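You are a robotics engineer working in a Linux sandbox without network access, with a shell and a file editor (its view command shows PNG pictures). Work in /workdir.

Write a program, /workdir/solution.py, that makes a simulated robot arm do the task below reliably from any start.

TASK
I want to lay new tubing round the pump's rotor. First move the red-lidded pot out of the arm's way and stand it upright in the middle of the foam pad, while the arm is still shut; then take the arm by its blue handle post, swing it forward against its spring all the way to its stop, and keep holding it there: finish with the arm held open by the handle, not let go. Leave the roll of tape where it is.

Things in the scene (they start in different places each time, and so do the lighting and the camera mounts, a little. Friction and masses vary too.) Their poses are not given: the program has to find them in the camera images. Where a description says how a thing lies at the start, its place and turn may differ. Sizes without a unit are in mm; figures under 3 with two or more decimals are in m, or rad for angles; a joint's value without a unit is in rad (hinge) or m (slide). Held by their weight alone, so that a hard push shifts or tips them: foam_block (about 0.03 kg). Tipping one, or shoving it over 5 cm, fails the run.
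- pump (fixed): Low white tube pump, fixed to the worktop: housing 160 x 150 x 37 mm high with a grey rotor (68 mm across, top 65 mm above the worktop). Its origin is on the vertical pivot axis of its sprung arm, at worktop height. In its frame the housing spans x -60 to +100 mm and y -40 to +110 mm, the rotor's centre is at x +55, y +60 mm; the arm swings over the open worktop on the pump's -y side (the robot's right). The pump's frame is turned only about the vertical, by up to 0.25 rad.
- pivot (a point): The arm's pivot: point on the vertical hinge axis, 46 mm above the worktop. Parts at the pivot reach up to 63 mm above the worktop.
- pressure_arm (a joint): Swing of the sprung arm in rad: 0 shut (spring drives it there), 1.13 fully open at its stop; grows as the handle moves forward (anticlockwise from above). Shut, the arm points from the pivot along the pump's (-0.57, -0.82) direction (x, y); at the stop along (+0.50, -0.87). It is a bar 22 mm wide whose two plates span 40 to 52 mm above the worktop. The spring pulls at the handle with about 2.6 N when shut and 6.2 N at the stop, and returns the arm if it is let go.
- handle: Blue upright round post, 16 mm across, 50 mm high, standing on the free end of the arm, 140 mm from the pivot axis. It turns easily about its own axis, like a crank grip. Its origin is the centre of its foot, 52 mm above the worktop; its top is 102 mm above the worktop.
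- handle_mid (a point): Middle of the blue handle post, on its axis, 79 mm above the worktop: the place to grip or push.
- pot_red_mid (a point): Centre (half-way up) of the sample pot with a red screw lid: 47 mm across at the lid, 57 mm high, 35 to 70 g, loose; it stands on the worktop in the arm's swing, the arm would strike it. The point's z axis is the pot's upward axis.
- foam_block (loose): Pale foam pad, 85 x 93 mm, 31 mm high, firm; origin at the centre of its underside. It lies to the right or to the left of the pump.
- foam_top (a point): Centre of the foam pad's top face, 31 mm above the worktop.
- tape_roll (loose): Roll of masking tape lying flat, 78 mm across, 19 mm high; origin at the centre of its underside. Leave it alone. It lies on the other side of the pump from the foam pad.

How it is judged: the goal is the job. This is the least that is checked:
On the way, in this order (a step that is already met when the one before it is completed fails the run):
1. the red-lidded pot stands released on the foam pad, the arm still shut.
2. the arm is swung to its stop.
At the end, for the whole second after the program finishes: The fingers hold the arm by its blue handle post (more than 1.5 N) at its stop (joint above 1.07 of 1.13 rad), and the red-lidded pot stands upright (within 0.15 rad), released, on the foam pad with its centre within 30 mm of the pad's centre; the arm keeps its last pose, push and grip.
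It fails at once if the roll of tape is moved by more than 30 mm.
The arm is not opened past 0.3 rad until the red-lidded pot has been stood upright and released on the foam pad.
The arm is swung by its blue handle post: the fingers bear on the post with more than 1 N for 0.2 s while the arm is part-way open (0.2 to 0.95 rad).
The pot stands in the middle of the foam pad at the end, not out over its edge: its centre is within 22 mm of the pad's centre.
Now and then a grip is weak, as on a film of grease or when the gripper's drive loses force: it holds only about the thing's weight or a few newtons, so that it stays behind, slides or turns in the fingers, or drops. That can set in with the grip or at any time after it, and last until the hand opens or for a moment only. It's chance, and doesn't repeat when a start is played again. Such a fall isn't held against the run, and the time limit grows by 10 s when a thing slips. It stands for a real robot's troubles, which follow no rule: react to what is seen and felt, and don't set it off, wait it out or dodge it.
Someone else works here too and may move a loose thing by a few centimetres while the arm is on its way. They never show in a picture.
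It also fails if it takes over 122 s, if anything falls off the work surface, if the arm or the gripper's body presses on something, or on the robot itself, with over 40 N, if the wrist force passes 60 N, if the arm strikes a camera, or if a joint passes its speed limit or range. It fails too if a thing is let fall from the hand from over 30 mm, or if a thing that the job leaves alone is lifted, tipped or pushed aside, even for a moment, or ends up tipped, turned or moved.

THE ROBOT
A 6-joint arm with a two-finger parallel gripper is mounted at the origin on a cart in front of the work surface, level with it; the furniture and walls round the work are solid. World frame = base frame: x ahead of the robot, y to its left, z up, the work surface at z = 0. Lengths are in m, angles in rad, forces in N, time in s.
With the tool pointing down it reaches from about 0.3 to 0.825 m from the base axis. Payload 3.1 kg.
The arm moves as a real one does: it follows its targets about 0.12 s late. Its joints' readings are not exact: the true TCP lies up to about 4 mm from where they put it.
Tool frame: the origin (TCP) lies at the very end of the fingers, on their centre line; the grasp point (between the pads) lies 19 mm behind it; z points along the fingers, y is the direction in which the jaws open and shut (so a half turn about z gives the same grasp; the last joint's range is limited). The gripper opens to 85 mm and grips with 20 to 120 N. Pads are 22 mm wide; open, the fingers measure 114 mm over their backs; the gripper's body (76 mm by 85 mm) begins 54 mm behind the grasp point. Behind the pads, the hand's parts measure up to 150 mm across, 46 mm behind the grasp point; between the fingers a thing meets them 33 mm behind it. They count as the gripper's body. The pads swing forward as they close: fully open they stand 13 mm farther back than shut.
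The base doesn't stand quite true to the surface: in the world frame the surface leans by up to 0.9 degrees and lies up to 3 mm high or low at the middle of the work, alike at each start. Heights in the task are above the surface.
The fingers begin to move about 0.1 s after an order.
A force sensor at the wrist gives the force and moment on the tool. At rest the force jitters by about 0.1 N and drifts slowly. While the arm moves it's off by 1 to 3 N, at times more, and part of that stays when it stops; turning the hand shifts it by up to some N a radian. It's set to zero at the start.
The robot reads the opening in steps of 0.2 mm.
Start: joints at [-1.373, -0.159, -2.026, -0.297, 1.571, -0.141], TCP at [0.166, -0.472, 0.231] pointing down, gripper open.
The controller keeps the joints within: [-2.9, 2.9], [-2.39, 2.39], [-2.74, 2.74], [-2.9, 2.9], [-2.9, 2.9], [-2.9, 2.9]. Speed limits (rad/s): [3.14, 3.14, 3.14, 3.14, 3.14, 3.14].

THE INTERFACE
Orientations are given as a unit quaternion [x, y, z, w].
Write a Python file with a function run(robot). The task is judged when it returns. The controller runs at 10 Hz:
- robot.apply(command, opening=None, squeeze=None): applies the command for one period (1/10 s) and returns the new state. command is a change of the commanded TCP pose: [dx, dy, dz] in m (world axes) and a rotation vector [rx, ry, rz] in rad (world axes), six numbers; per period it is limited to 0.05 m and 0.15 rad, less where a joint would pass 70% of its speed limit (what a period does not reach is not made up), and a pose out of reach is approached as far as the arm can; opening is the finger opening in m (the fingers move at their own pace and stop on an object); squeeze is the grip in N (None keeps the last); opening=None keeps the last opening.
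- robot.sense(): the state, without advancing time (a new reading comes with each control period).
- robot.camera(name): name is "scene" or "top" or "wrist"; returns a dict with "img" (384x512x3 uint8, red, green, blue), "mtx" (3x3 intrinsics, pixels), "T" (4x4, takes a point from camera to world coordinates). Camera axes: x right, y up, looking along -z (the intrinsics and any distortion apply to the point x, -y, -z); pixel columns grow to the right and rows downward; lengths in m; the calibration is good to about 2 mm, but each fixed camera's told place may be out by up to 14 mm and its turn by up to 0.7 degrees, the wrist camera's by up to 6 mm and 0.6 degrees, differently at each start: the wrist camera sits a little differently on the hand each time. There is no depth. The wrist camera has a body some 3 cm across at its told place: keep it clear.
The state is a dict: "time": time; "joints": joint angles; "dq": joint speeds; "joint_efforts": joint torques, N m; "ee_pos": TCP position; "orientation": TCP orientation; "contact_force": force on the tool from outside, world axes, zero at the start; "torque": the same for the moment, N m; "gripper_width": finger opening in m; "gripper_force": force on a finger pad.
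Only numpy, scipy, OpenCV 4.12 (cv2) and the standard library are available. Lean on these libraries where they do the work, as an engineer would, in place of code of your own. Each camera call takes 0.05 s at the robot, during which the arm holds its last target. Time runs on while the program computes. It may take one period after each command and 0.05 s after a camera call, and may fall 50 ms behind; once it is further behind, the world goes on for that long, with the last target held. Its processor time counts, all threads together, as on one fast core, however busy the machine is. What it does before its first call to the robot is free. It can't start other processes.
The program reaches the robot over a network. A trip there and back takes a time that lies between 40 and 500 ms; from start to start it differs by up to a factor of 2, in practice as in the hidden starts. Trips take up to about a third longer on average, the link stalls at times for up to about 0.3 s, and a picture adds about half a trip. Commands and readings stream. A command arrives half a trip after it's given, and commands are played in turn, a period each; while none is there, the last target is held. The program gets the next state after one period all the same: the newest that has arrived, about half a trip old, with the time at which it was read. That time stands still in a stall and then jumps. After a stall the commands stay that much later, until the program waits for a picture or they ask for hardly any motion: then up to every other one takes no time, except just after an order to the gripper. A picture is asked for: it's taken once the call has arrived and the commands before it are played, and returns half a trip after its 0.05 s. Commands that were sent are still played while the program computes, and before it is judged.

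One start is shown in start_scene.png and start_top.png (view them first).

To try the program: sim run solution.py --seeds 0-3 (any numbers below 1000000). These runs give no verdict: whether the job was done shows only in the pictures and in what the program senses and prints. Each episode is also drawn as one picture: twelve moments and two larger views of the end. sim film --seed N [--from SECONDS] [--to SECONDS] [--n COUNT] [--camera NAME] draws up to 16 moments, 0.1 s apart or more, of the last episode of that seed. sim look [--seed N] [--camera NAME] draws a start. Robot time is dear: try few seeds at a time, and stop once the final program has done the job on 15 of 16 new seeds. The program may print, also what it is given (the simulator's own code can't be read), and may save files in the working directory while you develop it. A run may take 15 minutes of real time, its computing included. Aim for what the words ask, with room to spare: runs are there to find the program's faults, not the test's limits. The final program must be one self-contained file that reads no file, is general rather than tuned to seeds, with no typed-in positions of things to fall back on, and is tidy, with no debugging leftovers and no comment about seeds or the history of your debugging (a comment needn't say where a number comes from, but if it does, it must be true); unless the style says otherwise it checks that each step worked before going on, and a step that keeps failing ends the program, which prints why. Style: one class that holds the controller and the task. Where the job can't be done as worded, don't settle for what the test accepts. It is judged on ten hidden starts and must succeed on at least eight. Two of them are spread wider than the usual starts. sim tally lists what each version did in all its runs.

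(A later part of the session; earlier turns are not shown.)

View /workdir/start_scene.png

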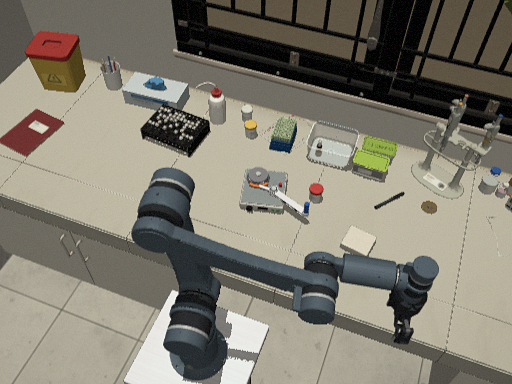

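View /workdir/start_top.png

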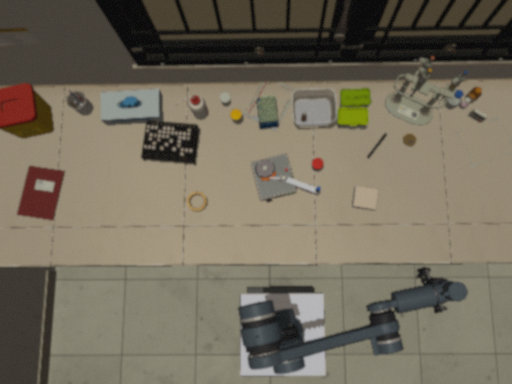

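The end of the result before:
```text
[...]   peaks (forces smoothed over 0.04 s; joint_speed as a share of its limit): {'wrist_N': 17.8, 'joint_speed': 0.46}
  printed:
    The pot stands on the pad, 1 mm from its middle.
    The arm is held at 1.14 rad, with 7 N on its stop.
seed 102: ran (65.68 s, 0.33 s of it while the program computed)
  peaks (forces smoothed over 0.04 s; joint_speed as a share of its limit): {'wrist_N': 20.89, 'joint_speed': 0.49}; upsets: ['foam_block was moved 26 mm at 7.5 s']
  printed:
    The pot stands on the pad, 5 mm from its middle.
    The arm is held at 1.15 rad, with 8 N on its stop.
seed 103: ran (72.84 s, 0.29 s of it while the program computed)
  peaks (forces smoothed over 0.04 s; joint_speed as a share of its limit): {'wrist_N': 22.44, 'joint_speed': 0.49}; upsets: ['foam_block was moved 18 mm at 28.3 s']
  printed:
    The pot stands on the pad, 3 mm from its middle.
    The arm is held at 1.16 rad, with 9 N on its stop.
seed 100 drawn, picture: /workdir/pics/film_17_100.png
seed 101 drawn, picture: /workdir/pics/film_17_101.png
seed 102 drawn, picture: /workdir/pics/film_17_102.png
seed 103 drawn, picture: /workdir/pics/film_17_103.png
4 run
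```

```bash
cd /workdir; sim film --seed 100 --from 20 --to 35 --n 16 --camera wrist | tee o; cp $(sed 's/.*picture: //' o | tail -1) f.png; cat > ends.py <<'E'
import sys,glob,cv2,numpy as np,os
im=[]
for s in sys.argv[1:]:
    f=max(glob.glob(f'pics/film_*_{s}.png'),key=lambda f:(cv2.imread(f).shape==(1125,1200,3),os.path.getmtime(f)))
    x=cv2.imread(f)[675:];x=np.hstack([cv2.resize(x[:,:600],(400,300)),cv2.resize(x[110:310,740:1090],(525,300))]);cv2.putText(x,s,(5,50),0,1,(0,0,255),2);im.append(x)
cv2.imwrite('m.png',np.vstack([np.hstack(im[i:i+2]) for i in range(0,len(im),2)]))
E
python3 ends.py 100 101 102 103
```

View /workdir/f.png

View /workdir/m.png

```text
picture: /workdir/pics/part_0_100.png
```

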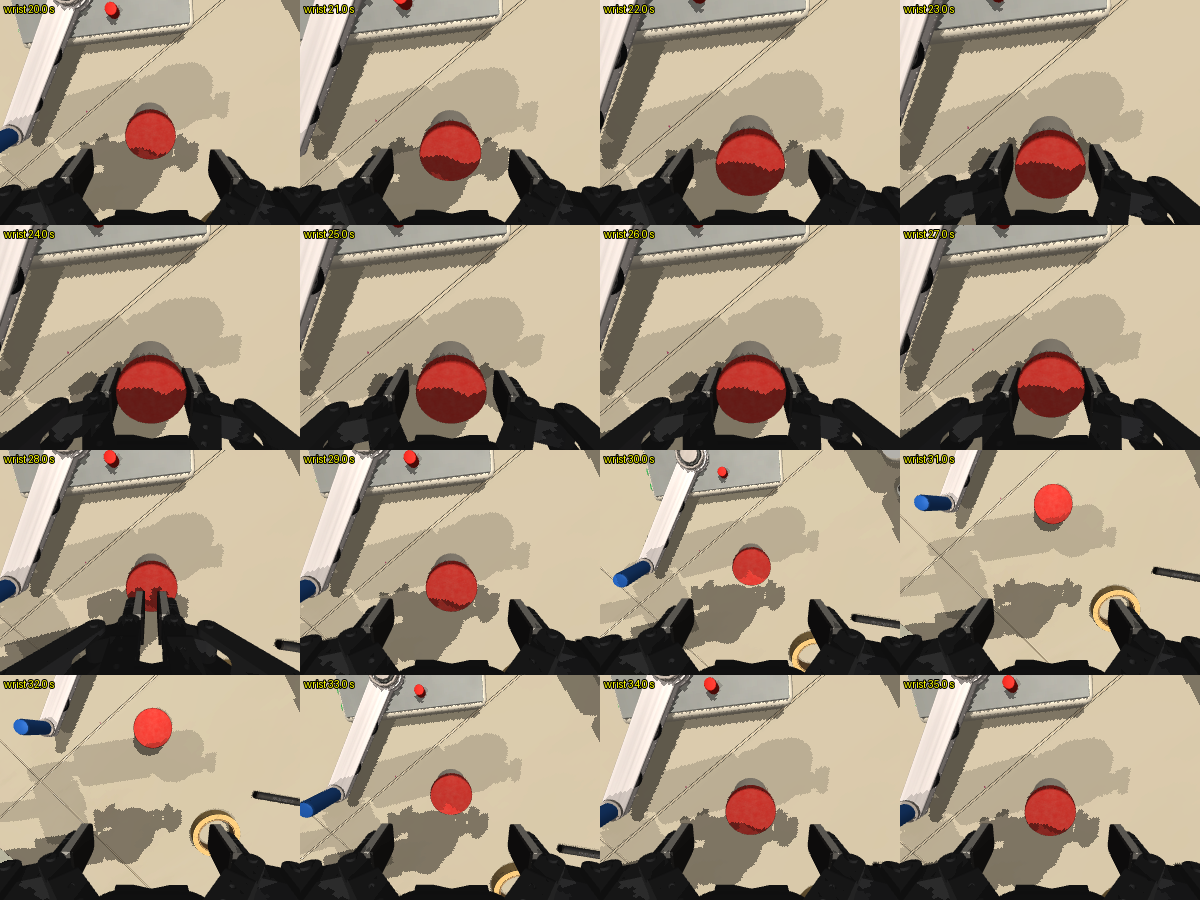

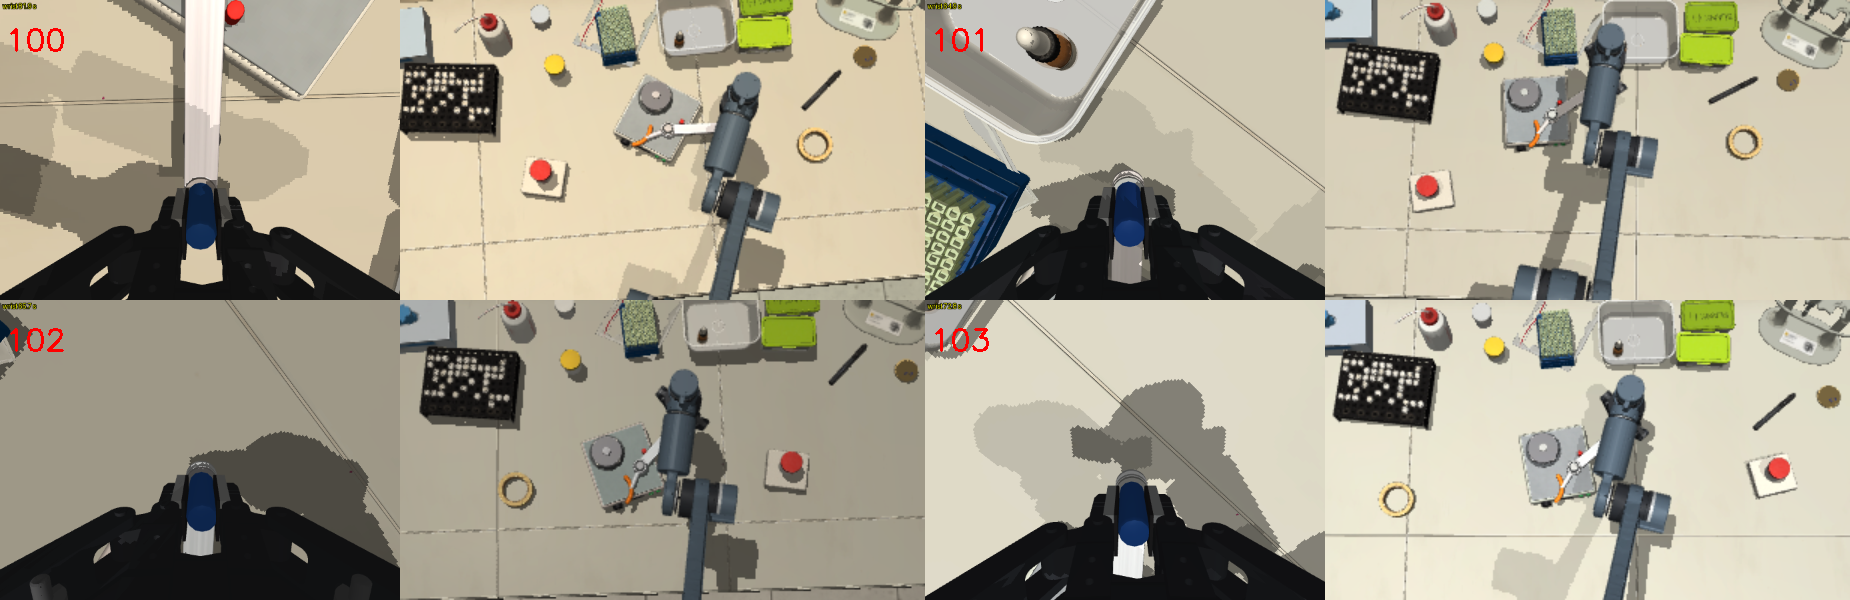

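```bash
cd /workdir; sim run solution.py --seeds 104-109 | grep -v drawn; python3 ends.py 104 105 106 107 108 109
```

View /workdir/m.png

```text
seed 104: ran (62.37 s, 0.11 s of it while the program computed)
  peaks (forces smoothed over 0.04 s; joint_speed as a share of its limit): {'wrist_N': 25.49, 'joint_speed': 0.47}
  printed:
    The pot stands on the pad, 2 mm from its middle.
    The arm is held at 1.15 rad, with 7 N on its stop.
seed 105: ran (83.38 s, 0.17 s of it while the program computed)
  peaks (forces smoothed over 0.04 s; joint_speed as a share of its limit): {'wrist_N': 24.15, 'joint_speed': 0.48}; upsets: ['foam_block was moved 29 mm at 24.9 s']
  printed:
    The pot stands on the pad, 4 mm from its middle.
    The arm is held at 1.13 rad, with 8 N on its stop.
seed 106: ran (70.4 s, 0.23 s of it while the program computed)
  peaks (forces smoothed over 0.04 s; joint_speed as a share of its limit): {'wrist_N': 17.08, 'joint_speed': 0.5}
  printed:
    The pot stands on the pad, 1 mm from its middle.
    The arm is held at 1.16 rad, with 7 N on its stop.
seed 107: ran (64.42 s, 0.28 s of it while the program computed)
  peaks (forces smoothed over 0.04 s; joint_speed as a share of its limit): {'wrist_N': 21.93, 'joint_speed': 0.42}
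  printed:
    The pot stands on the pad, 1 mm from its middle.
    The arm is held at 1.14 rad, with 10 N on its stop.
seed 108: ran (67.32 s, 0.37 s of it while the program computed)
  peaks (forces smoothed over 0.04 s; joint_speed as a share of its limit): {'wrist_N': 15.07, 'joint_speed': 0.54}; upsets: ['foam_block was moved 27 mm at 26.1 s']
  printed:
    The pot stands on the pad, 3 mm from its middle.
    The arm is held at 1.14 rad, with 8 N on its stop.
seed 109: ran (65.83 s, 0.12 s of it while the program computed)
  peaks (forces smoothed over 0.04 s; joint_speed as a share of its limit): {'wrist_N': 18.3, 'joint_speed': 0.42}
  printed:
    The pot stands on the pad, 3 mm from its middle.
    The arm is held at 1.15 rad, with 9 N on its stop.
6 run
```

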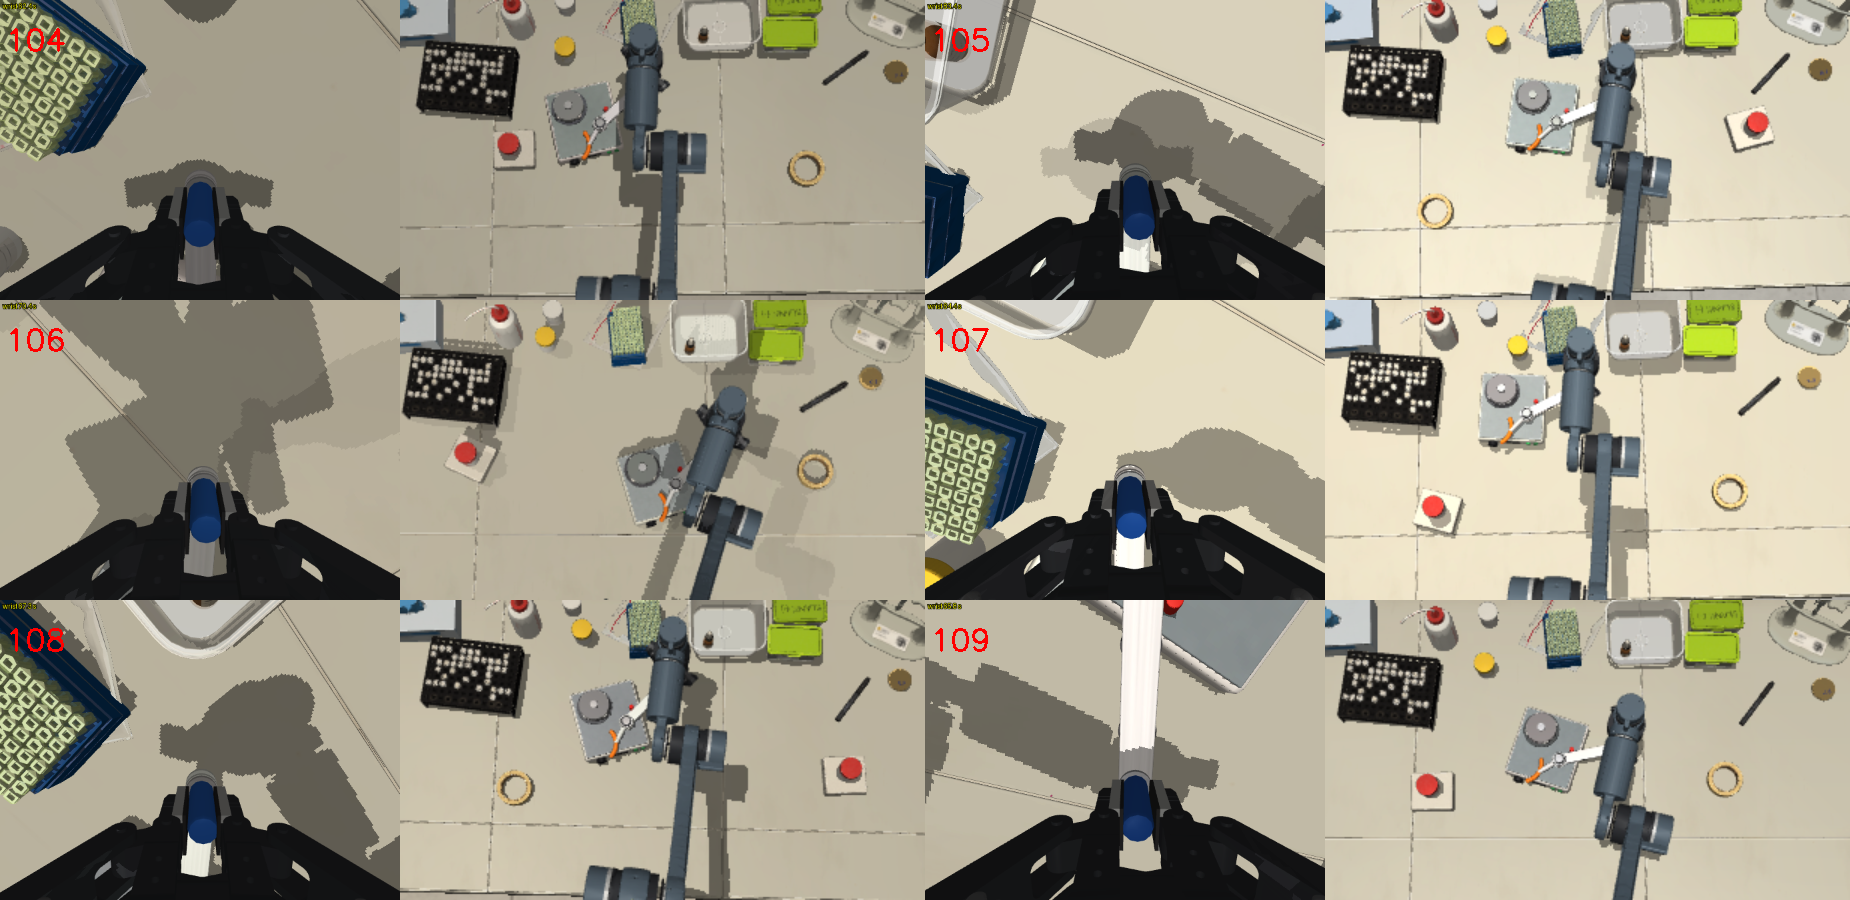

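```bash
cd /workdir; sim film --seed 105 --from 23 --to 60 --n 16 --camera wrist | tee o; cp $(sed 's/.*picture: //' o | tail -1) f.png
```

View /workdir/f.png

```text
picture: /workdir/pics/part_1_105.png
```

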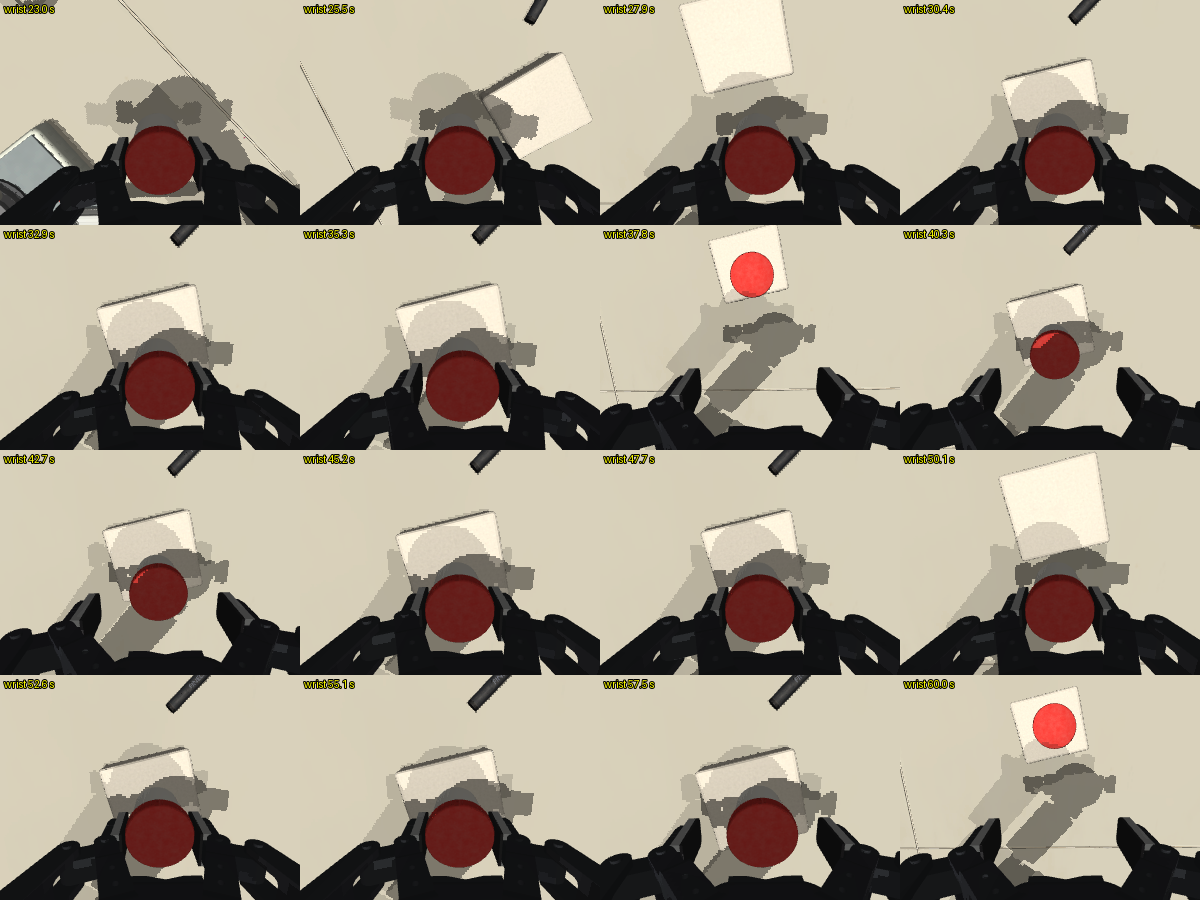

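```bash
cd /workdir; sim run solution.py --seeds 110-115 | grep -v drawn; python3 ends.py 110 111 112 113 114 115; sim tally
```

View /workdir/m.png

```text
seed 110: ran (90.8 s, 0.23 s of it while the program computed)
  peaks (forces smoothed over 0.04 s; joint_speed as a share of its limit): {'wrist_N': 16.94, 'joint_speed': 0.47}
  printed:
    The grip on the pot has weakened: putting it down.
    The pot stands on the pad, 1 mm from its middle.
    The arm is held at 1.14 rad, with 6 N on its stop.
seed 111: ran (66.68 s, 0.28 s of it while the program computed)
  peaks (forces smoothed over 0.04 s; joint_speed as a share of its limit): {'wrist_N': 22.26, 'joint_speed': 0.45}
  printed:
    The pot stands on the pad, 2 mm from its middle.
    The arm is held at 1.14 rad, with 8 N on its stop.
seed 112: ran (66.05 s, 0.28 s of it while the program computed)
  peaks (forces smoothed over 0.04 s; joint_speed as a share of its limit): {'wrist_N': 33.43, 'joint_speed': 0.52}
  printed:
    The pot stands on the pad, 2 mm from its middle.
    The arm is held at 1.14 rad, with 8 N on its stop.
seed 113: ran (74.11 s, 0.27 s of it while the program computed)
  peaks (forces smoothed over 0.04 s; joint_speed as a share of its limit): {'wrist_N': 17.7, 'joint_speed': 0.5}
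  printed:
    The pot stands on the pad, 1 mm from its middle.
    The arm is held at 1.15 rad, with 7 N on its stop.
seed 114: ran (61.31 s, 0.31 s of it while the program computed)
  peaks (forces smoothed over 0.04 s; joint_speed as a share of its limit): {'wrist_N': 21.59, 'joint_speed': 0.42}
  printed:
    The pot stands on the pad, 2 mm from its middle.
    The arm is held at 1.14 rad, with 8 N on its stop.
seed 115: ran (62.9 s, 0.44 s of it while the program computed)
  peaks (forces smoothed over 0.04 s; joint_speed as a share of its limit): {'wrist_N': 18.64, 'joint_speed': 0.44}
  printed:
    The pot stands on the pad, 1 mm from its middle.
    The arm is held at 1.13 rad, with 7 N on its stop.
6 run
version 1, probe.py: 1 runs, on seeds 0; peak wrist force 1 N, highest fall 0 mm, largest shift of a thing to be left alone 0 mm
version 2, probe.py: 1 runs, on seeds 0; peak wrist force 3 N, highest fall 0 mm, largest shift of a thing to be left alone 0 mm
version 3, dev.py: 1 runs, on seeds 1; peak wrist force 20 N, highest fall 0 mm, largest shift of a thing to be left alone 0 mm
version 4, dev.py: 2 runs, on seeds 20,40; peak wrist force 19 N, highest fall 0 mm, largest shift of a thing to be left alone 0 mm
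version 5, dev.py: 6 runs, on seeds 2-7; peak wrist force 26 N, highest fall 0 mm, largest shift of a thing to be left alone 0 mm
version 6, dev.py: 1 runs, on seeds 17; peak wrist force 20 N, highest fall 12 mm, largest shift of a thing to be left alone 0 mm
version 7, dev.py: 1 runs, on seeds 30; peak wrist force 29 N, highest fall 83 mm, largest shift of a thing to be left alone 0 mm
version 8, solution.py as it stands: 16 runs, on seeds 100-115; peak wrist force 33 N, highest fall 0 mm, largest shift of a thing to be left alone 0 mm
```

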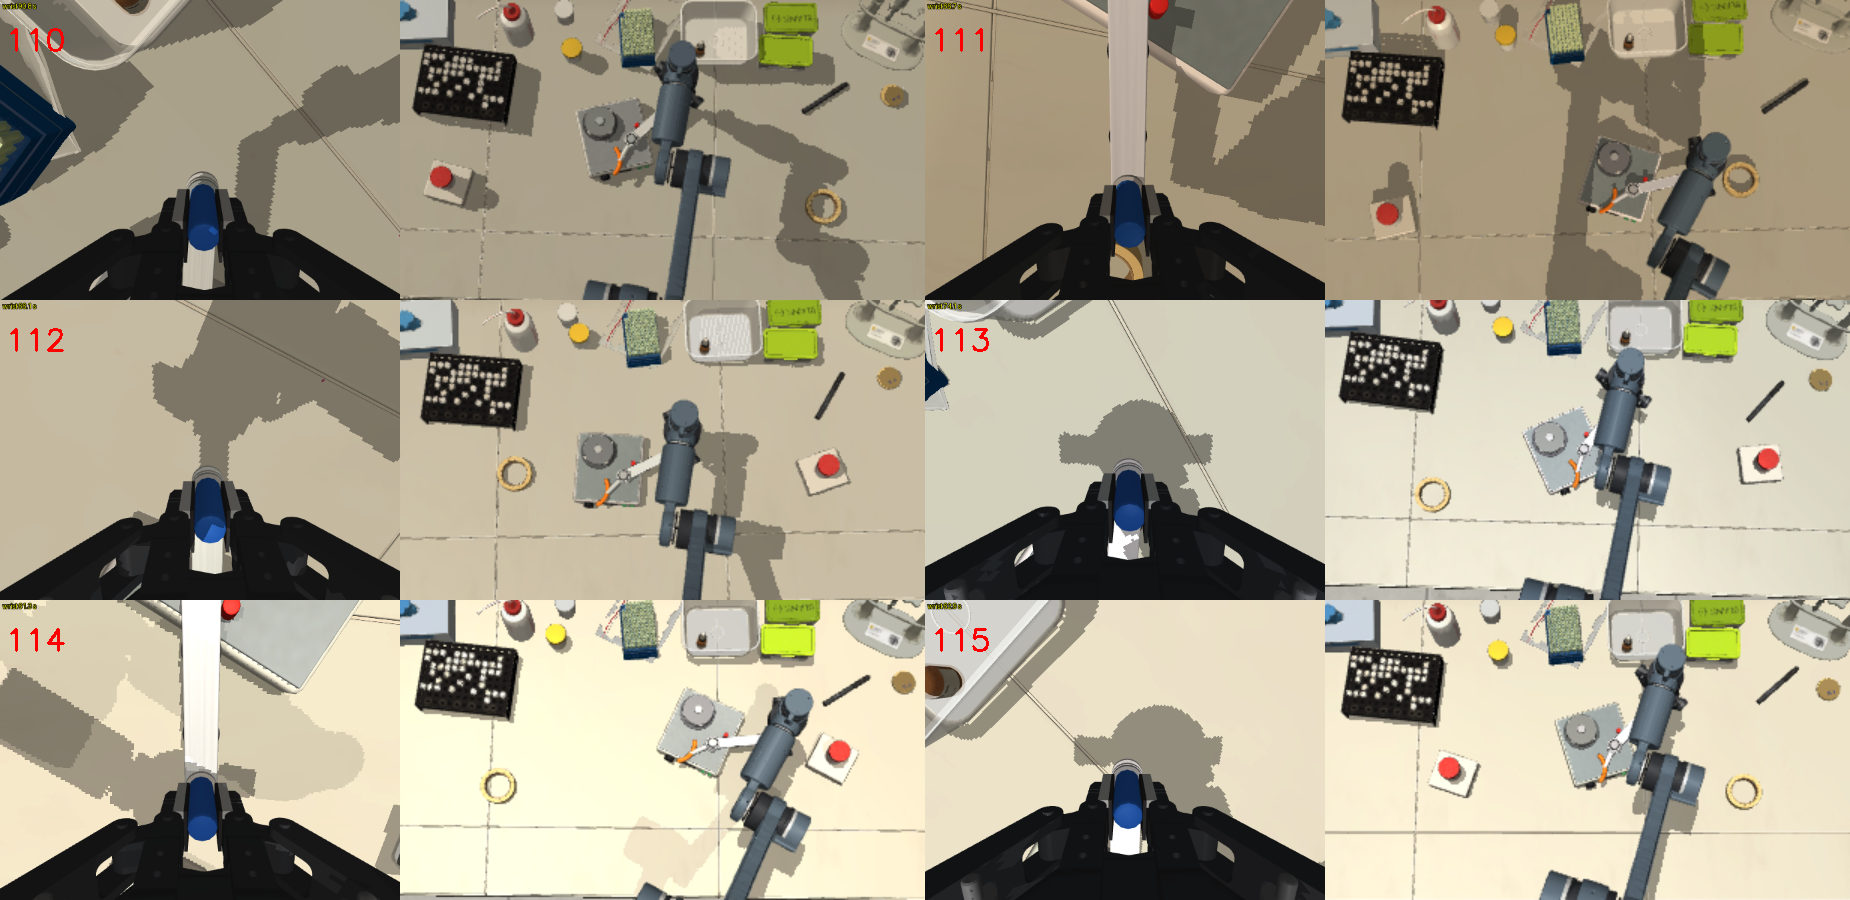

